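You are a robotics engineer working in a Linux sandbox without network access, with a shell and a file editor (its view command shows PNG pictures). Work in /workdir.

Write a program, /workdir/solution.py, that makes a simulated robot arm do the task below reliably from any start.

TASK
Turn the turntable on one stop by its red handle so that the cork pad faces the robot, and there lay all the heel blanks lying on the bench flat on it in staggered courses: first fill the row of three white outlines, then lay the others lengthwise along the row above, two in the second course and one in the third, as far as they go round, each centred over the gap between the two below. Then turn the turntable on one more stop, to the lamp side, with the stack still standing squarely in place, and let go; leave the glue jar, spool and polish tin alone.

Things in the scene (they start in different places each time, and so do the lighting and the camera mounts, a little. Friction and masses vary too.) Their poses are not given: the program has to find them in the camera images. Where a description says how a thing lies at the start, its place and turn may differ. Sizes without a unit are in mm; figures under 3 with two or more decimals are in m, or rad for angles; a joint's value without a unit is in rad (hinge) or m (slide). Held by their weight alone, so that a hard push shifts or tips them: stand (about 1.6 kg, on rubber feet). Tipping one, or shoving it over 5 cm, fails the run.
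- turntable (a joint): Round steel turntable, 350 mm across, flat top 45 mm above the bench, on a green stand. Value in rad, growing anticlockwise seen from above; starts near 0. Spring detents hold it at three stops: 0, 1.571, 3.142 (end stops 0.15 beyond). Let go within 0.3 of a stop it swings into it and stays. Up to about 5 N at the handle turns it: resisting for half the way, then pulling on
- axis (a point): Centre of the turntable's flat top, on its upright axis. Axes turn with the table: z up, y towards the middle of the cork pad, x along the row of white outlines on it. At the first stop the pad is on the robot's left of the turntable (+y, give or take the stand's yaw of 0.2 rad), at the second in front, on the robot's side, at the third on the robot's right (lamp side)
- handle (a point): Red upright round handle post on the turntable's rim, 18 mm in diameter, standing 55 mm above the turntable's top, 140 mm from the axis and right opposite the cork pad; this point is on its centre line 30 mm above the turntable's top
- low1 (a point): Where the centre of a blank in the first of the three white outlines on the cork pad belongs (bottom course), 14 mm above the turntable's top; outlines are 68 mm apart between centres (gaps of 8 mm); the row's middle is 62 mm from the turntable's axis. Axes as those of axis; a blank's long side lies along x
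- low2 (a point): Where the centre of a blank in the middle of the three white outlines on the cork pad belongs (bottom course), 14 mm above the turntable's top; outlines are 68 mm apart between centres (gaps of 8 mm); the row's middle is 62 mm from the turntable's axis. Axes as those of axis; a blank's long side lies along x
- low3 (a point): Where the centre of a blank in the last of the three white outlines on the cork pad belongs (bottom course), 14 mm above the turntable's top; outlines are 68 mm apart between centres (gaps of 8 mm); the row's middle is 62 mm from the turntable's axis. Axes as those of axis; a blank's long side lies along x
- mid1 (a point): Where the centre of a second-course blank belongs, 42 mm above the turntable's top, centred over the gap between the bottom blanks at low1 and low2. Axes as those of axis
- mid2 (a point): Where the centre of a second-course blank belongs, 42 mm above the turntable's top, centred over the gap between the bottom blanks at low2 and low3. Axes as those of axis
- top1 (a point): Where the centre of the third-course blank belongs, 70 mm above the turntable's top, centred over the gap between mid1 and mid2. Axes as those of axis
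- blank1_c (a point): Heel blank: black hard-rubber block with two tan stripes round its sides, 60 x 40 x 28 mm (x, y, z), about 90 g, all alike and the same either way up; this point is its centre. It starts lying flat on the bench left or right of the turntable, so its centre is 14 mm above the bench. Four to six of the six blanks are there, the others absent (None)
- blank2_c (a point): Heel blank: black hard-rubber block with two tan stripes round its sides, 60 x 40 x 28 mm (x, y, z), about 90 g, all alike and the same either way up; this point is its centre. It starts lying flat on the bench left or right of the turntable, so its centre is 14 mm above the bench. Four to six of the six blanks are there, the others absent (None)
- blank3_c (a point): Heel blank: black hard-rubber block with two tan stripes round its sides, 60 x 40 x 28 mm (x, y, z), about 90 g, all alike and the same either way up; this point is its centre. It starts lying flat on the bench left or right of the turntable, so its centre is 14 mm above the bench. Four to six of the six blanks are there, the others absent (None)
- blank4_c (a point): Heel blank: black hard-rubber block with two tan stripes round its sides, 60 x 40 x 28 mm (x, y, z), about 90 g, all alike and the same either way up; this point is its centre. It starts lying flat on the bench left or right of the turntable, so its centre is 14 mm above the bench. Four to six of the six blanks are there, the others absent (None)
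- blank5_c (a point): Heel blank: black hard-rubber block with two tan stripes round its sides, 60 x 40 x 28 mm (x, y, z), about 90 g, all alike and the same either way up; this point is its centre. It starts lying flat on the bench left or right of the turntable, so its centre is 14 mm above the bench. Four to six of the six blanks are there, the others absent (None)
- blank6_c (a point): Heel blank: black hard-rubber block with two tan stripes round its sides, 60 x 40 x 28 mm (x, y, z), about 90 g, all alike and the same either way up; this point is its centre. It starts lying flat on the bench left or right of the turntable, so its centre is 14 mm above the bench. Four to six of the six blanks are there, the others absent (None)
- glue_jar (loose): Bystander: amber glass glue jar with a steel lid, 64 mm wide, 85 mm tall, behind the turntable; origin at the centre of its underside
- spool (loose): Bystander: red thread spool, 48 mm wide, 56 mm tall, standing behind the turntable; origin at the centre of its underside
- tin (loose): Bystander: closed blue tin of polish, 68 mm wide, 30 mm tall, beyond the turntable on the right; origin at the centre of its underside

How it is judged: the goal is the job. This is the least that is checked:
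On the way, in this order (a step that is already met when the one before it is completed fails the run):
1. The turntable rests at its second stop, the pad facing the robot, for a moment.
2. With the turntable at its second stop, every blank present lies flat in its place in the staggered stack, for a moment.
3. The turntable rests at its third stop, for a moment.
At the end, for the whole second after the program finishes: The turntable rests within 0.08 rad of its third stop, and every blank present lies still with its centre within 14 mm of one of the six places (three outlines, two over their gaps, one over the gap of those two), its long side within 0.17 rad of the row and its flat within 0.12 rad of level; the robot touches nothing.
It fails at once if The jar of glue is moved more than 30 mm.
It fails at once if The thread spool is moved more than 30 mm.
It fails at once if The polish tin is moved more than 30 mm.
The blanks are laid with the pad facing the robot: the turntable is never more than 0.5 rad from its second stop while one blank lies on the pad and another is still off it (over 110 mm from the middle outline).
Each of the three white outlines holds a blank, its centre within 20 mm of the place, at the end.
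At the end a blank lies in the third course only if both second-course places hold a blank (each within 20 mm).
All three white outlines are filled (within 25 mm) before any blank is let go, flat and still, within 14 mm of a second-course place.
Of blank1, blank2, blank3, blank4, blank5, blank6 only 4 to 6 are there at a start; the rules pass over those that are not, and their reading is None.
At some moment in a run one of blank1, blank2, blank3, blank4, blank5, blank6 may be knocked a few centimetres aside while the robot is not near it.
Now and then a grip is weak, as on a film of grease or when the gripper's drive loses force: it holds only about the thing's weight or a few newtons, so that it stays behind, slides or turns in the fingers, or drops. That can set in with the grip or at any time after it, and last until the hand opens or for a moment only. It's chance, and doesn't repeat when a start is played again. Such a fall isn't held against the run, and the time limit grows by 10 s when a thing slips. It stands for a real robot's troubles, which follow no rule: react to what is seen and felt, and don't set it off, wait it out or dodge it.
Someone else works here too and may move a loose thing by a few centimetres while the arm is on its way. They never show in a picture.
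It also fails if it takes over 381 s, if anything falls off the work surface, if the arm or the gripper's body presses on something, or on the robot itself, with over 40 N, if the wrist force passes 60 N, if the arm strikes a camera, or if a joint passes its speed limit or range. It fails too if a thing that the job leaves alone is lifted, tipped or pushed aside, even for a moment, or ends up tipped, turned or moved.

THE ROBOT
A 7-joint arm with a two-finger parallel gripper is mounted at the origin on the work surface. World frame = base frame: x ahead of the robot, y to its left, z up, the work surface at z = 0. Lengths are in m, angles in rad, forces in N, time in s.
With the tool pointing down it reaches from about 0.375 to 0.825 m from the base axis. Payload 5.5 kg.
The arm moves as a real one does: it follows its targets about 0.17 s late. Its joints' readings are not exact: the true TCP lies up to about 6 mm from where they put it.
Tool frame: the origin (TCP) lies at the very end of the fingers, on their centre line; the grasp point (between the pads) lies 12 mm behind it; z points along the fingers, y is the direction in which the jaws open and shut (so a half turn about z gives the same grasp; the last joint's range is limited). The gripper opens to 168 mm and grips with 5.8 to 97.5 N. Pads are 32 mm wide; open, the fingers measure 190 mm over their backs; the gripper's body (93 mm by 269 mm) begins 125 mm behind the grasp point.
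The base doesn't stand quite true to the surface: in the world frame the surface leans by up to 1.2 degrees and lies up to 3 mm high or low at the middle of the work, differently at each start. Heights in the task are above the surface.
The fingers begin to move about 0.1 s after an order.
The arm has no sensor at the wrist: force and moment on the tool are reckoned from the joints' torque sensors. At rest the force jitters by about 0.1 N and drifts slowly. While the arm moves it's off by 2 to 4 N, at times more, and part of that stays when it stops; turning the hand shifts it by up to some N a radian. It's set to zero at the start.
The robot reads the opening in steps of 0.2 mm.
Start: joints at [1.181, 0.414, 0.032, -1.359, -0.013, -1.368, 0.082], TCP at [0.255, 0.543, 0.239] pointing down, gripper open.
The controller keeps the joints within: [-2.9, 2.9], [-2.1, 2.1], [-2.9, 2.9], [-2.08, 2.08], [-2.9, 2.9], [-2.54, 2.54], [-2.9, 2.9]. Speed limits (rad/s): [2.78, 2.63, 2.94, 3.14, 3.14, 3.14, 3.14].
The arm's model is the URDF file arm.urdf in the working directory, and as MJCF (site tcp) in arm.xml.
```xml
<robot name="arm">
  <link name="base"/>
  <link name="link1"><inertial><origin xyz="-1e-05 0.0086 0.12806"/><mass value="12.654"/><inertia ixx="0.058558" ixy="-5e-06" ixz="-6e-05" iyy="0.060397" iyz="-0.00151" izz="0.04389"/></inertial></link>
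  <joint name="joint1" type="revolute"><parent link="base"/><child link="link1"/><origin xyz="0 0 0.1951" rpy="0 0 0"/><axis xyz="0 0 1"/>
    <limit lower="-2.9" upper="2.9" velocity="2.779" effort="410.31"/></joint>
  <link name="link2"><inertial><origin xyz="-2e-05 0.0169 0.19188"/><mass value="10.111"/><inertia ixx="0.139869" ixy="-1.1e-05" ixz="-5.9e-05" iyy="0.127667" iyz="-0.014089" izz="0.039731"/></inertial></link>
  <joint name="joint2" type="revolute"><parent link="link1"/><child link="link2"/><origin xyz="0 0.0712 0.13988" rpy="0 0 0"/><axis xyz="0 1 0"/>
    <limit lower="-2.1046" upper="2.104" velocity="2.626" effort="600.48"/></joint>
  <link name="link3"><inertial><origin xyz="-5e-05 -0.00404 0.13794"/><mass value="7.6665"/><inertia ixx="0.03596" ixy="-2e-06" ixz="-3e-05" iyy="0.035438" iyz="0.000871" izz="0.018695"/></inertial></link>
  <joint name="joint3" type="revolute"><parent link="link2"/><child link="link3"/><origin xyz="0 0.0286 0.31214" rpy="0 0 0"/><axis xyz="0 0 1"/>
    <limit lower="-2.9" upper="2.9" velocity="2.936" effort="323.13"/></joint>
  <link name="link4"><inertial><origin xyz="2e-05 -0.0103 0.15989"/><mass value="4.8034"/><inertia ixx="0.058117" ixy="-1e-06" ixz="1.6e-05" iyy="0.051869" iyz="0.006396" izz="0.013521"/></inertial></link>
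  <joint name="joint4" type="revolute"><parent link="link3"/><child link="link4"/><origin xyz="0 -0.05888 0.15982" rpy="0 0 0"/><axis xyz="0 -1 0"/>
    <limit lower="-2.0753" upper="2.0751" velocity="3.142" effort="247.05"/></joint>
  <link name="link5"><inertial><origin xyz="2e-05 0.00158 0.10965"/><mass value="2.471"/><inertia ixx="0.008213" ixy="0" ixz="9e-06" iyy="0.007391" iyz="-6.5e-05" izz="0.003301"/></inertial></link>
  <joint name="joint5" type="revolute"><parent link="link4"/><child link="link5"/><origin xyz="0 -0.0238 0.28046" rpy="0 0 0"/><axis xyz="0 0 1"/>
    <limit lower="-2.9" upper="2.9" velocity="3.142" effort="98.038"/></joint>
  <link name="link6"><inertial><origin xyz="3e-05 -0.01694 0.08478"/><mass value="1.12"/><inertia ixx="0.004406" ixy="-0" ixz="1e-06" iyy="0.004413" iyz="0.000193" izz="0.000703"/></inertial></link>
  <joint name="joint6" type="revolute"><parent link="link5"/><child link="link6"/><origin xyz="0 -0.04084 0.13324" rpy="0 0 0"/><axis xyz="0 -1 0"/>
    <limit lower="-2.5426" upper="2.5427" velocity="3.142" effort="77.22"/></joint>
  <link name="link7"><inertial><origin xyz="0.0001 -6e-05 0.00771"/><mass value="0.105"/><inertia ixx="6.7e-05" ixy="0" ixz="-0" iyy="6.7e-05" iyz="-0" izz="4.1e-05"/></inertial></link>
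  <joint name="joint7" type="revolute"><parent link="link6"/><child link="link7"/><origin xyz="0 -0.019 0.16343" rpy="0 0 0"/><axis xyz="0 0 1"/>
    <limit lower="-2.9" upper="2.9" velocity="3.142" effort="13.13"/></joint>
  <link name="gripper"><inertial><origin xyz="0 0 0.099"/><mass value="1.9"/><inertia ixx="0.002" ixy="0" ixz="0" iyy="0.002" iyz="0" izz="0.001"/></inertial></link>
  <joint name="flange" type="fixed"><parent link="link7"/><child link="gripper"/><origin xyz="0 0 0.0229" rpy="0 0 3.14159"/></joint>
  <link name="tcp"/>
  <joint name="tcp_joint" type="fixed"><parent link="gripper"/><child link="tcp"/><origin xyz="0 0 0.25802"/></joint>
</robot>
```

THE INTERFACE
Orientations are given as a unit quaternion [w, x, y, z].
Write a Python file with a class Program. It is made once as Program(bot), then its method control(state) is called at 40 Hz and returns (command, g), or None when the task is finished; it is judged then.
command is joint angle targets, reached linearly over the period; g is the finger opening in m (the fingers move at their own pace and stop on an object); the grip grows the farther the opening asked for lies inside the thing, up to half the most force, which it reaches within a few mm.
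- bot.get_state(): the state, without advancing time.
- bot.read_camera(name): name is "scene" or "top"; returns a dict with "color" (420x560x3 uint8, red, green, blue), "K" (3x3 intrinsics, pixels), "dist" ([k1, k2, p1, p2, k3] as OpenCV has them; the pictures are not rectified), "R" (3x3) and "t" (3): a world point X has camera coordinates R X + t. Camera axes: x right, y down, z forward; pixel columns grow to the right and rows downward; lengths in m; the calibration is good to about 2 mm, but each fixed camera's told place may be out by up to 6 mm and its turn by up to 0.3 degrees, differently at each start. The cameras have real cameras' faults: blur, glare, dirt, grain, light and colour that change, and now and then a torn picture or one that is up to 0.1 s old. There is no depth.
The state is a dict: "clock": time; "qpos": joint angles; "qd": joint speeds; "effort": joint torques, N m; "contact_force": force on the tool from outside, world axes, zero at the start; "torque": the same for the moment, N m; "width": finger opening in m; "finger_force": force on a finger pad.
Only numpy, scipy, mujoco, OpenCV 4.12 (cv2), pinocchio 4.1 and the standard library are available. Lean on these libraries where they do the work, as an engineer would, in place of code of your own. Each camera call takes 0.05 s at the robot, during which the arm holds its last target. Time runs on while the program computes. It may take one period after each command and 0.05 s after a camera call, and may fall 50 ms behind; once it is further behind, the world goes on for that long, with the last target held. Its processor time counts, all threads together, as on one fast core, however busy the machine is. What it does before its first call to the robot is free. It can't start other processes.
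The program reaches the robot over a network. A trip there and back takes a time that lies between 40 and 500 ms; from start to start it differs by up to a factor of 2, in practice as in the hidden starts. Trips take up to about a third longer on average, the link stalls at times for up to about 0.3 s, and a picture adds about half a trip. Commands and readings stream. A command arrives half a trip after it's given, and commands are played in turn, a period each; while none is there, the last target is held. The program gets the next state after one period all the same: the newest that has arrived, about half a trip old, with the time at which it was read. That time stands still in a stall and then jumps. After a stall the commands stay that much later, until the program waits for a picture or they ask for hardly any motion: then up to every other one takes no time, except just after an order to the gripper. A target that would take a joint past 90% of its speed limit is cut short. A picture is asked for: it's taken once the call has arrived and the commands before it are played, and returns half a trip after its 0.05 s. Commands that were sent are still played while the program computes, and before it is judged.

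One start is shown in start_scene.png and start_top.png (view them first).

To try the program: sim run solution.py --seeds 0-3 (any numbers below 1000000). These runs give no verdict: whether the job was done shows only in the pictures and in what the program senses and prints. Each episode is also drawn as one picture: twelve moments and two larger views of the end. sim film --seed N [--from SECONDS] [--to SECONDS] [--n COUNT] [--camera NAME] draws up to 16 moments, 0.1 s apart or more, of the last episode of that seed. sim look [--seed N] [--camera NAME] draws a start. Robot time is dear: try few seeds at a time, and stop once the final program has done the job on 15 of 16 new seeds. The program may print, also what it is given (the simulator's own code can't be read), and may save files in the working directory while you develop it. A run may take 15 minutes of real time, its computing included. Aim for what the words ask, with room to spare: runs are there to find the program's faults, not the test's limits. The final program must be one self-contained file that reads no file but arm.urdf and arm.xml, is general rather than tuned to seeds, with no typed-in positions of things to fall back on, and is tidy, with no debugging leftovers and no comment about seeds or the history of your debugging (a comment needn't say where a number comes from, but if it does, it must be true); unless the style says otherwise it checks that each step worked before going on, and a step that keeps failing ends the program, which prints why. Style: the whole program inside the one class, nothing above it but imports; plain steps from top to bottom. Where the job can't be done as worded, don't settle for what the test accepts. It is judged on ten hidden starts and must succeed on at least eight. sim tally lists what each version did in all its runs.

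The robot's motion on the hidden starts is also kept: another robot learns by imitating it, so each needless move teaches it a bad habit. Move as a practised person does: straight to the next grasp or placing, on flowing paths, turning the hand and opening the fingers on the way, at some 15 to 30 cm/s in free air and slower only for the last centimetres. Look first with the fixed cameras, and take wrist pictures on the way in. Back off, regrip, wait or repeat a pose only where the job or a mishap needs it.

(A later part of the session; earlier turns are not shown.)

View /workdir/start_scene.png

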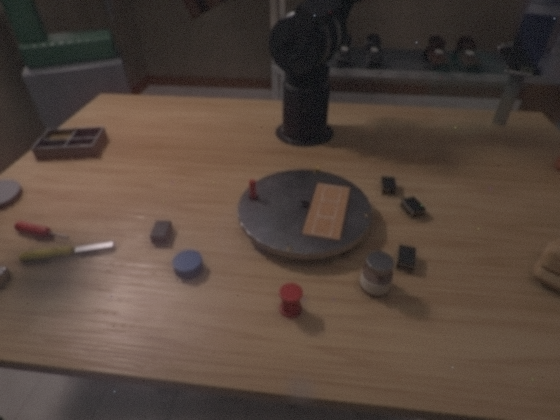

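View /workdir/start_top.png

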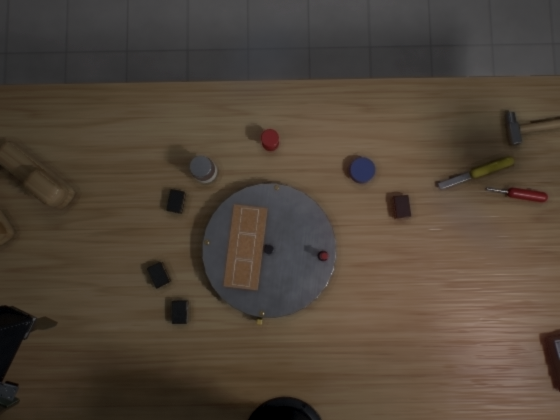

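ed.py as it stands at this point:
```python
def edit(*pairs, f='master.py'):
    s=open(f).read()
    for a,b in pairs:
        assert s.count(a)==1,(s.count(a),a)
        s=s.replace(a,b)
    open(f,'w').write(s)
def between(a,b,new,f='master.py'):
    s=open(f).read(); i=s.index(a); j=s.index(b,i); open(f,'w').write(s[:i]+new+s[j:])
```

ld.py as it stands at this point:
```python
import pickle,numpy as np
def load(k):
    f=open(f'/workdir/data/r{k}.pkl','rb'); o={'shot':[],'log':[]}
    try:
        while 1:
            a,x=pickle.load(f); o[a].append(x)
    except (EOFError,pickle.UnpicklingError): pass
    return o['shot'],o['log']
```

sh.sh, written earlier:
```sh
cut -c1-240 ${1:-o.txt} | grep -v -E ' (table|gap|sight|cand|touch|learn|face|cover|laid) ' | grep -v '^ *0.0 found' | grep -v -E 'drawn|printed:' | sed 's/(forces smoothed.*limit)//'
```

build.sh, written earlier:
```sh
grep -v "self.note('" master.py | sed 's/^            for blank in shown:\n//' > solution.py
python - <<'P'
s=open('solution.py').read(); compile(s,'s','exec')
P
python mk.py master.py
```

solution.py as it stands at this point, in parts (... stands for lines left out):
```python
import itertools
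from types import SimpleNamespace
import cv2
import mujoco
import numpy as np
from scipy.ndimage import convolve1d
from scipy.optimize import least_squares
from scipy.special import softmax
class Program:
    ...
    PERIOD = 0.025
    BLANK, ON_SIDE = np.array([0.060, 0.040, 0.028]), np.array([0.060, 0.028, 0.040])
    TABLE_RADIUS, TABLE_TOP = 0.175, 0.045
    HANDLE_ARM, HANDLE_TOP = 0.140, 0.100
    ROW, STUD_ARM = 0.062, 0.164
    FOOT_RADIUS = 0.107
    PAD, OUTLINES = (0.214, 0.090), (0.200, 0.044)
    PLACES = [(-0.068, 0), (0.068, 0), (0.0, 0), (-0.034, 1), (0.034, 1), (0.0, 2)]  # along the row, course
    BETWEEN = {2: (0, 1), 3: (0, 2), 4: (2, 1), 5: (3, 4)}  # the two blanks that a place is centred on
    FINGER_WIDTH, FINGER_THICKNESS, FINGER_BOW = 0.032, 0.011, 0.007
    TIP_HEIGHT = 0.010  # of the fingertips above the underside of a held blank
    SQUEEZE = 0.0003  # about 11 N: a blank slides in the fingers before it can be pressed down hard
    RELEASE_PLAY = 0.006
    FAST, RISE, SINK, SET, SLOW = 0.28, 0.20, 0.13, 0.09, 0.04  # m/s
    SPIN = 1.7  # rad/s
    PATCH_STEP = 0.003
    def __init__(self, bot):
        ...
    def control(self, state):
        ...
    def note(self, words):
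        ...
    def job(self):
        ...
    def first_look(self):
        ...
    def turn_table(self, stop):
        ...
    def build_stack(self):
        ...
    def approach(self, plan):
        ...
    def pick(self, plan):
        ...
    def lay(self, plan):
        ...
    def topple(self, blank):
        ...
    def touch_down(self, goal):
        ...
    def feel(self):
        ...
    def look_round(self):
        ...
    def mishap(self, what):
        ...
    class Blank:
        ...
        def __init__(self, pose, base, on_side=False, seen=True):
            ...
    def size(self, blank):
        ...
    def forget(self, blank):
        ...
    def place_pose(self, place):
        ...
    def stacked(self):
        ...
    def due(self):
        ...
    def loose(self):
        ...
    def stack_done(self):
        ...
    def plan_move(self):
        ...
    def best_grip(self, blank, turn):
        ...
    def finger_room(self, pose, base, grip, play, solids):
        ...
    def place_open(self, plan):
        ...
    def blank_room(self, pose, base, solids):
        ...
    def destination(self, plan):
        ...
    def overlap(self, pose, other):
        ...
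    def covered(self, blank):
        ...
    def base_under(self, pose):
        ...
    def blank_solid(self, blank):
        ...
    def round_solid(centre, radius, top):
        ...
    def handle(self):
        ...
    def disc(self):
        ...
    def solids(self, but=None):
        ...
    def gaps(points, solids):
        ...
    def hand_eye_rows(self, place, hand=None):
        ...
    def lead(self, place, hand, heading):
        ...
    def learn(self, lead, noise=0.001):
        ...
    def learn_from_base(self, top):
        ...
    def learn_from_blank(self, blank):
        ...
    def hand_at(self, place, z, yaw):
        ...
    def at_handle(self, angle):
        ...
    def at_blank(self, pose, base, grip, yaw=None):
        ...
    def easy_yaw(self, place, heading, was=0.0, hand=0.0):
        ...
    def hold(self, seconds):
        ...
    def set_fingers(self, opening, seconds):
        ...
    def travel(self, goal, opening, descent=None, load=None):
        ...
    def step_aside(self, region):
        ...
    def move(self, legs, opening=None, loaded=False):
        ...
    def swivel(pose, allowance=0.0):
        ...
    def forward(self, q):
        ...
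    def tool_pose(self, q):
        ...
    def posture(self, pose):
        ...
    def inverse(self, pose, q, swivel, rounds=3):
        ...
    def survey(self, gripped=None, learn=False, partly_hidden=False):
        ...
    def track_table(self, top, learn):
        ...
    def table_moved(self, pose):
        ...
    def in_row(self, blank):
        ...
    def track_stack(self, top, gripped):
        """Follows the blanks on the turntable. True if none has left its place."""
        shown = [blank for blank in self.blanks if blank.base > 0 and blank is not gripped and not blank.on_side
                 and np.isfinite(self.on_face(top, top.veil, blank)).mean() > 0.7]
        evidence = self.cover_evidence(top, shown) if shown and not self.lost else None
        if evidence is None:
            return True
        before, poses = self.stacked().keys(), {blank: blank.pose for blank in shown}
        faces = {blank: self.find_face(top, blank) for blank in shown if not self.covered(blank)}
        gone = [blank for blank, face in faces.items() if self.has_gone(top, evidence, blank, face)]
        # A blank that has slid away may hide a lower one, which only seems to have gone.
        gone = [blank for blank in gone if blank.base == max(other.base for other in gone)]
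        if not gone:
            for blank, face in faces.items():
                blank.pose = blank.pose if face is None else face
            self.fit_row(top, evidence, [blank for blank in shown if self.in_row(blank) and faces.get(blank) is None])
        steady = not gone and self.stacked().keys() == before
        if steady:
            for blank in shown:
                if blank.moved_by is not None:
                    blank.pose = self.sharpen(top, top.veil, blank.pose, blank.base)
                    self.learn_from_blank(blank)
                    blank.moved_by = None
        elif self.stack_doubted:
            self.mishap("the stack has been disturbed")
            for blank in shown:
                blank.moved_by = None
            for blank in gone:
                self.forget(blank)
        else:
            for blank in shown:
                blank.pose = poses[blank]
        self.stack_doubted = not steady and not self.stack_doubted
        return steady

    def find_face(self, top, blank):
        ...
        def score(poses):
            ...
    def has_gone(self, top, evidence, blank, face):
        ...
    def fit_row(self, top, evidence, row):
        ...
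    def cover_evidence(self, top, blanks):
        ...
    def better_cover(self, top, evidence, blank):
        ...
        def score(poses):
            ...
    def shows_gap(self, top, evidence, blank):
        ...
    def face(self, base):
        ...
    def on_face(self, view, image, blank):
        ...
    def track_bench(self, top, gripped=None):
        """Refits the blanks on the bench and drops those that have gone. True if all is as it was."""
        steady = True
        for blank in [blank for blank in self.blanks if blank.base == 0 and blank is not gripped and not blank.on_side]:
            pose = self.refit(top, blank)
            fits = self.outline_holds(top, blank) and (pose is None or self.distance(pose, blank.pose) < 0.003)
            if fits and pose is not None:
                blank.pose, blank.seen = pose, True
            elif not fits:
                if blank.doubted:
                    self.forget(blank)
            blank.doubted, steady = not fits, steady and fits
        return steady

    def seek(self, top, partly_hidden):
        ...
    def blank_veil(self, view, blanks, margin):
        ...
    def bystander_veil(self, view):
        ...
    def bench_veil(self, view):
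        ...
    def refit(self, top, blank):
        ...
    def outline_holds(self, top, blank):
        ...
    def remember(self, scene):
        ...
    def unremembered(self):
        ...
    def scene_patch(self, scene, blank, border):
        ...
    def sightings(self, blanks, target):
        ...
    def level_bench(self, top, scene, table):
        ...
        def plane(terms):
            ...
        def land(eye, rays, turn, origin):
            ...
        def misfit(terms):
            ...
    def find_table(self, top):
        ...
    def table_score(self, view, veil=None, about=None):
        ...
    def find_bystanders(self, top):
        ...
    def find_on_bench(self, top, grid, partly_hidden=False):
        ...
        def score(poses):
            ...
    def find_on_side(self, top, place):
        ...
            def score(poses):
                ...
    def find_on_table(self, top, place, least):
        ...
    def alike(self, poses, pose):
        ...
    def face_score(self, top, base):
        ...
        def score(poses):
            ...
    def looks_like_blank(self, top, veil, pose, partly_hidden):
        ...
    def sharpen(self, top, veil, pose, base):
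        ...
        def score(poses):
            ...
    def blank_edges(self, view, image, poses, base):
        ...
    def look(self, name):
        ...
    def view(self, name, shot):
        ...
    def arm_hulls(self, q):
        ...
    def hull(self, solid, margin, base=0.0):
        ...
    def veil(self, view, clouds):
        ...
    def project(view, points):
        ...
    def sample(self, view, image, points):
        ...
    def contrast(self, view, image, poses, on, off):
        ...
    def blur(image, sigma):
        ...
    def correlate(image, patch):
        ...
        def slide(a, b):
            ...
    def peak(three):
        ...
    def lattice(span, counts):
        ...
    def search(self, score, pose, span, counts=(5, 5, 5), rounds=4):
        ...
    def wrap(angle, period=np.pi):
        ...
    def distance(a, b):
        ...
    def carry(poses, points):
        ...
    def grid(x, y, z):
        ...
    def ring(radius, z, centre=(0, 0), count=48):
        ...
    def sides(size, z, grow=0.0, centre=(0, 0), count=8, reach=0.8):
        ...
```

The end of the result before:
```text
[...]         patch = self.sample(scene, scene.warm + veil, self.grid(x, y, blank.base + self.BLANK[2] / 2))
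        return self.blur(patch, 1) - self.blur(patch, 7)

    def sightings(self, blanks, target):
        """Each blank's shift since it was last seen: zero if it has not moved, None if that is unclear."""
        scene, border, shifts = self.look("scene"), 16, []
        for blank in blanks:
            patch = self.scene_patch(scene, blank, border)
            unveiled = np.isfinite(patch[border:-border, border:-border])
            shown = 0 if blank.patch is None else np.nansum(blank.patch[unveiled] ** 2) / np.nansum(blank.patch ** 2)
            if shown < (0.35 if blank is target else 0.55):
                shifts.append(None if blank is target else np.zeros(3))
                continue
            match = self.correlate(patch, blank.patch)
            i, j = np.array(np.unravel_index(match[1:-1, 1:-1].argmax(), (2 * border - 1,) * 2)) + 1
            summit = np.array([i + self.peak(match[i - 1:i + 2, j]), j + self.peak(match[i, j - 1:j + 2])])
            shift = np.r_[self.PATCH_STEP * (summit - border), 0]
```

```bash
cd /workdir && python - <<'E'
from ed import *
edit(("""            elif not fits:
                self.note('gone' if blank.doubted else 'doubt', blank.pose, blank.base, pose)
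                if blank.doubted:
                    self.forget(blank)
""","""            elif not fits and blank.doubted:
                self.mishap("a blank is not where it was")
                self.forget(blank)
"""),
("""        if evidence is None:
            return True
""","""        if evidence is None:
            self.stack_doubted = False
            return True
"""),
("""        """+'"""Follows the blanks on the turntable. True if none has left its place."""','''        """Follows the blanks on the turntable by their faces, or else by the cork they cover. True if all is as it was."""'''.replace("by their faces, or else by the cork they cover. True if all is as it was.","by their faces or the cork they cover. True if all is as it was.")))
E
sh build.sh; awk 'length>120{print NR": "$0}' solution.py; sim run solution.py --seeds 100-103 > f1.txt; sh sh.sh f1.txt; grep drawn f1.txt
```

```text
seed 100: stopped at 37.33 s: the force at the wrist passed 60 N (37.33 s, 0.87 s of it while the program computed)
  peaks : {'wrist_N': 66.92, 'joint_speed': 0.65}; upsets: ['blank6 knocked at 8.7 s']
    0.0 s: 4 blanks found
    10.6 s: a blank has been moved by 22 mm
    23.6 s: a blank is not where it was
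    25.7 s: a blank is not where it was
    31.2 s: a blank is not where it was
    33.3 s: a blank is not where it was
seed 101: ran (63.12 s, 0.78 s of it while the program computed)
  peaks : {'wrist_N': 18.79, 'joint_speed': 0.67}; upsets: ['blank3 knocked at 32.5 s']
    0.0 s: 5 blanks found
    39.0 s: the stack has been disturbed
    61.4 s: done: turned by 3.15 rad, blanks seen within 4 mm
seed 102: ran (59.51 s, 0.6 s of it while the program computed)
  peaks : {'wrist_N': 20.45, 'joint_speed': 0.59}; upsets: ['blank1 was moved 26 mm at 4.2 s', 'blank4 knocked at 11.6 s']
    0.0 s: 6 blanks found
    8.1 s: a blank is not where it was
    12.7 s: a blank has been moved by 29 mm
    57.9 s: done: turned by 3.14 rad, blanks seen within 6 mm
seed 103: ran (2.44 s, 0.44 s of it while the program computed)
  peaks : {'wrist_N': 0.08, 'joint_speed': 0.0}
    0.0 s: 1 blanks found
    Stopped: 1 blanks seen, where there should be four to six
4 run
seed 100 drawn, picture: /workdir/pics/film_50_100.png
seed 101 drawn, picture: /workdir/pics/film_50_101.png
seed 102 drawn, picture: /workdir/pics/film_50_102.png
```

```bash
cd /workdir && sim run dev.py --seeds 100,103 > o.txt; cut -c1-200 o.txt | grep -v -E ' (table|gap|touch|learn|face|cover|laid) '; cat > seq.py <<'E'
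from ld import *; import cv2,sys
ims=[]
for a in sys.argv[1:]:
    k,n,t=a.split(':'); sh,_=load(k); s=min([s for s in sh if s['name'][0]==n],key=lambda s:abs(s['t']-float(t))); c=s['shot']['color'][...,::-1].astype('f')
    im=cv2.resize((c*120/c.mean()).clip(0,255).astype('uint8')[30:400,40:520],None,fx=1.33,fy=1.33,interpolation=cv2.INTER_CUBIC); cv2.putText(im,'%s %.1f mean %d'%(k,s['t'],c.mean()),(5,20),0,.6,(0,255,255),2); ims.append(im)
while len(ims)%3: ims.append(im*0)
cv2.imwrite('a.png',np.vstack([np.hstack(ims[i:i+3]) for i in range(0,len(ims),3)]))
E
```

```text
seed 100: stopped at 41.58 s: the force at the wrist passed 60 N (41.58 s, 0.98 s of it while the program computed)
  peaks (forces smoothed over 0.04 s; joint_speed as a share of its limit): {'wrist_N': 62.77, 'joint_speed': 0.67}; upsets: ['blank6 knocked at 8.7 s']
  printed:
    file 0.5805
    0.0 cand [ 0.472  -0.3428  0.2479] [0.8083 1.3349 1.3774 1.1787] 0.3213 0.7165 0.1269
    0.0 found [ 0.472  -0.3428  0.2479] 0.0
    0.0 cand [ 0.4392  0.2732 -0.004 ] [0.9821 1.0439 1.3506 1.0315] 0.3775 0.4084 0.1092
    0.0 found [ 0.4392  0.2732 -0.004 ] 0.0
    0.0 cand [0.5608 0.3154 0.3825] [0.9798 0.9302 1.2394 1.1414] 0.3764 0.4362 0.1358
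    0.0 found [0.5608 0.3154 0.3825] 0.0
    0.0 cand [ 0.584  -0.2925  0.096 ] [0.7283 1.2121 1.2498 1.0209] 0.3342 0.5522 0.1044
    0.0 found [ 0.584  -0.2925  0.096 ] 0.0
    0.0 cand [ 0.6573 -0.4447 -1.4805] [0.308  0.2888 0.0294 0.3363] 0.1751 0.0332 0.1574
    0.0 cand [0.6977 0.2891 0.5443] [0.0633 0.2377 0.2538] -0.0496 0.3366 0.0628
    0.0 cand [ 0.6569 -0.4441 -1.4684] [0.3048 0.3044 0.0291 0.3322] 0.1703 0.0371 0.1593
    0.0 cand [0.3573 0.0948 1.1254] [0.3077 0.0112 0.4313] 0.0074 0.3504 0.0844
    0.0 4 blanks found
    8.1 plan [ 0.4392  0.2732 -0.004 ] 1 0.0 0 0.013 0.013
    10.3 sight True [20.2331  9.7937  0.    ] 0.9219 0.4808
    10.3 sight True [20.4267  9.5212  0.    ] 0.9261 0.5024
    10.3 a blank has been moved by 23 mm
    10.3 plan [ 0.4596  0.2827 -0.004 ] 1 0.0 0 0.013 0.013
    11.3 sight True [ 0.4975 -0.1745  0.    ] 0.8948 0.8948
    11.3 sight False [-1.0747  2.5244  0.    ] 0.9636 0.9495
    15.2 plan [0.5625 0.3132 0.3881] 0 0.0 0 0.013 0.013
    17.0 sight True [-1.1581  2.0992  0.    ] 0.9598 0.9514
    21.4 plan [ 0.584  -0.2925  0.096 ] 2 0.0 0 0.013 0.013
    23.4 sight False [ 4.3431 -3.8362  0.    ] 0.8394 0.7893
    23.4 sight True [ 1.3295 -0.7371  0.    ] 0.9612 0.9612
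    23.4 sight False [ 4.4718 -4.5126  0.    ] 0.8363 0.7798
    23.4 sight True [ 1.1308 -0.7534  0.    ] 0.9587 0.9587
    23.4 a blank is not where it was
    25.4 scand 0.0 [ 0.5713 -0.3136 -0.018 ] 0.0
    25.4 cand [ 0.4719 -0.3427  0.2435] [0.7222 1.3478 1.3652 1.198 ] 0.3343 0.7072 0.1521
    25.4 found [ 0.4719 -0.3427  0.2435] 0.0
    25.4 plan [ 0.583  -0.2931  0.1128] 2 0.0 0 0.013 0.013
    27.8 sight True [ 2.4135 -0.0617  0.    ] 0.966 0.955
    27.8 sight False [ 3.4899 -4.4315  0.    ] 0.8365 0.7917
    27.8 sight True [2.209  0.4443 0.    ] 0.9662 0.9574
    27.8 sight False [ 3.7514 -3.7695  0.    ] 0.8187 0.7778
    27.8 a blank is not where it was
    29.8 a blank is not where it was
    29.8 scand 0.0 [ 0.5739 -0.3135  0.162 ] 0.0
    29.8 cand [ 0.4719 -0.3427  0.249 ] [0.7106 1.3023 1.3223 1.1692] 0.3244 0.6884 0.1168
    29.8 found [ 0.4719 -0.3427  0.249 ] 0.0
    29.8 scand 0.0593 [ 0.6447 -0.4536  1.9199] 0.0
    29.8 cand [ 0.5659 -0.2836 -1.3621] [-6.000e-04  9.415e-01  9.440e-01  9.583e-01] 0.1383 0.6803 0.3828
    29.8 cand [ 0.6494 -0.4463 -0.8421] [0.2942 0.3391 0.0569 0.34  ] 0.1534 0.0624 0.2202
    32.5 scand 0.0809 [ 0.6459 -0.4578  1.9199] 0.0
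    32.5 cand [ 0.5845 -0.2929  0.1047] [0.6016 1.2037 1.2301 0.8735] 0.3249 0.4958 0.1346
    32.5 found [ 0.5845 -0.2929  0.1047] 0.0
    32.5 plan [ 0.5845 -0.2929  0.1047] 2 0.0 0 0.013 0.013
    35.2 sight False [ 3.9669 -4.5161  0.    ] 0.8169 0.7616
    35.2 sight True [ 0.9834 -0.0107  0.    ] 0.9472 0.9472
    35.2 sight False [ 3.9798 -5.3742  0.    ] 0.8422 0.7871
    35.2 sight True [ 0.7218 -0.3794  0.    ] 0.9519 0.9519
    35.2 a blank is not where it was
    37.3 a blank is not where it was
    37.3 scand 0.0 [ 0.5725 -0.3137  0.072 ] 0.0
    37.3 cand [ 0.4717 -0.3432  0.2434] [0.6525 1.3337 1.3311 1.2032] 0.3401 0.6965 0.1132
    37.3 found [ 0.4717 -0.3432  0.2434] 0.0
    37.3 scand 0.069 [ 0.645  -0.4549  1.9199] 0.0
    37.3 cand [ 0.5721 -0.2833 -1.4877] [0.7488 1.0539 1.0294] 0.1981 0.6968 0.3792
    37.3 found [ 0.5721 -0.2833 -1.4877] 0.0
    37.3 plan [ 0.5721 -0.2833 -1.4877] 2 0.0 0 0.013 0.013
    40.4 sight True [ 0.7111 -0.8087  0.    ] 0.9751 0.9751
seed 103: ran (2.23 s, 0.23 s of it while the program computed)
  peaks (forces smoothed over 0.04 s; joint_speed as a share of its limit): {'wrist_N': 0.08, 'joint_speed': 0.0}
  printed:
    file 0.5593
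    0.0 cand [ 0.6182  0.3234 -0.2634] [0.7551 0.7706 0.9873 0.9867] 0.2096 0.5468 0.1081
    0.0 found [ 0.6182  0.3234 -0.2634] 0.0
    0.0 cand [ 0.4107  0.2482 -0.1183] [0.3958 0.5692 0.6332 0.5971] 0.0095 0.689 0.0701
    0.0 cand [ 0.6641 -0.4341  1.5342] [0.2905 0.3611 0.3272 0.0239] 0.0857 0.1614 0.2886
    0.0 cand [ 0.6241 -0.338  -0.1699] [0.2872 0.279  0.3282 0.256 ] -0.1114 0.6266 0.0817
    0.0 cand [ 0.6224  0.3613 -0.2899] [0.2197 0.2178 0.2277] -0.0222 0.2654 0.0485
    0.0 cand [ 0.3019 -0.2913  0.108 ] [0.3398 0.2959 0.303  0.2228] -0.1024 0.6014 0.0652
    0.0 cand [ 0.4077 -0.236  -0.0895] [0.2531 0.2612 0.2388 0.2742] -0.1175 0.6063 0.0367
    0.0 cand [ 0.4107  0.2482 -0.1183] [0.3979 0.57   0.6325 0.6021] 0.01 0.6882 0.0648
    0.0 cand [ 0.6642 -0.4343  1.5342] [0.2911 0.3621 0.326  0.0205] 0.0858 0.161 0.295
    0.0 cand [ 0.6241 -0.338  -0.1699] [0.2849 0.2795 0.328  0.2562] -0.1111 0.626 0.0824
    0.0 cand [ 0.6228  0.3603 -0.365 ] [0.2194 0.2413 0.2303] -0.0229 0.2659 0.0546
    0.0 cand [ 0.3019 -0.2912  0.1071] [0.3379 0.2925 0.3041 0.2217] -0.1028 0.6014 0.0662
    0.0 cand [ 0.4077 -0.236  -0.0915] [0.2514 0.2607 0.2377 0.2737] -0.1176 0.6056 0.0438
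    0.0 1 blanks found
    Stopped: 1 blanks seen, where there should be four to six
seed 100 drawn, picture: /workdir/pics/film_52_100.png
2 run
```

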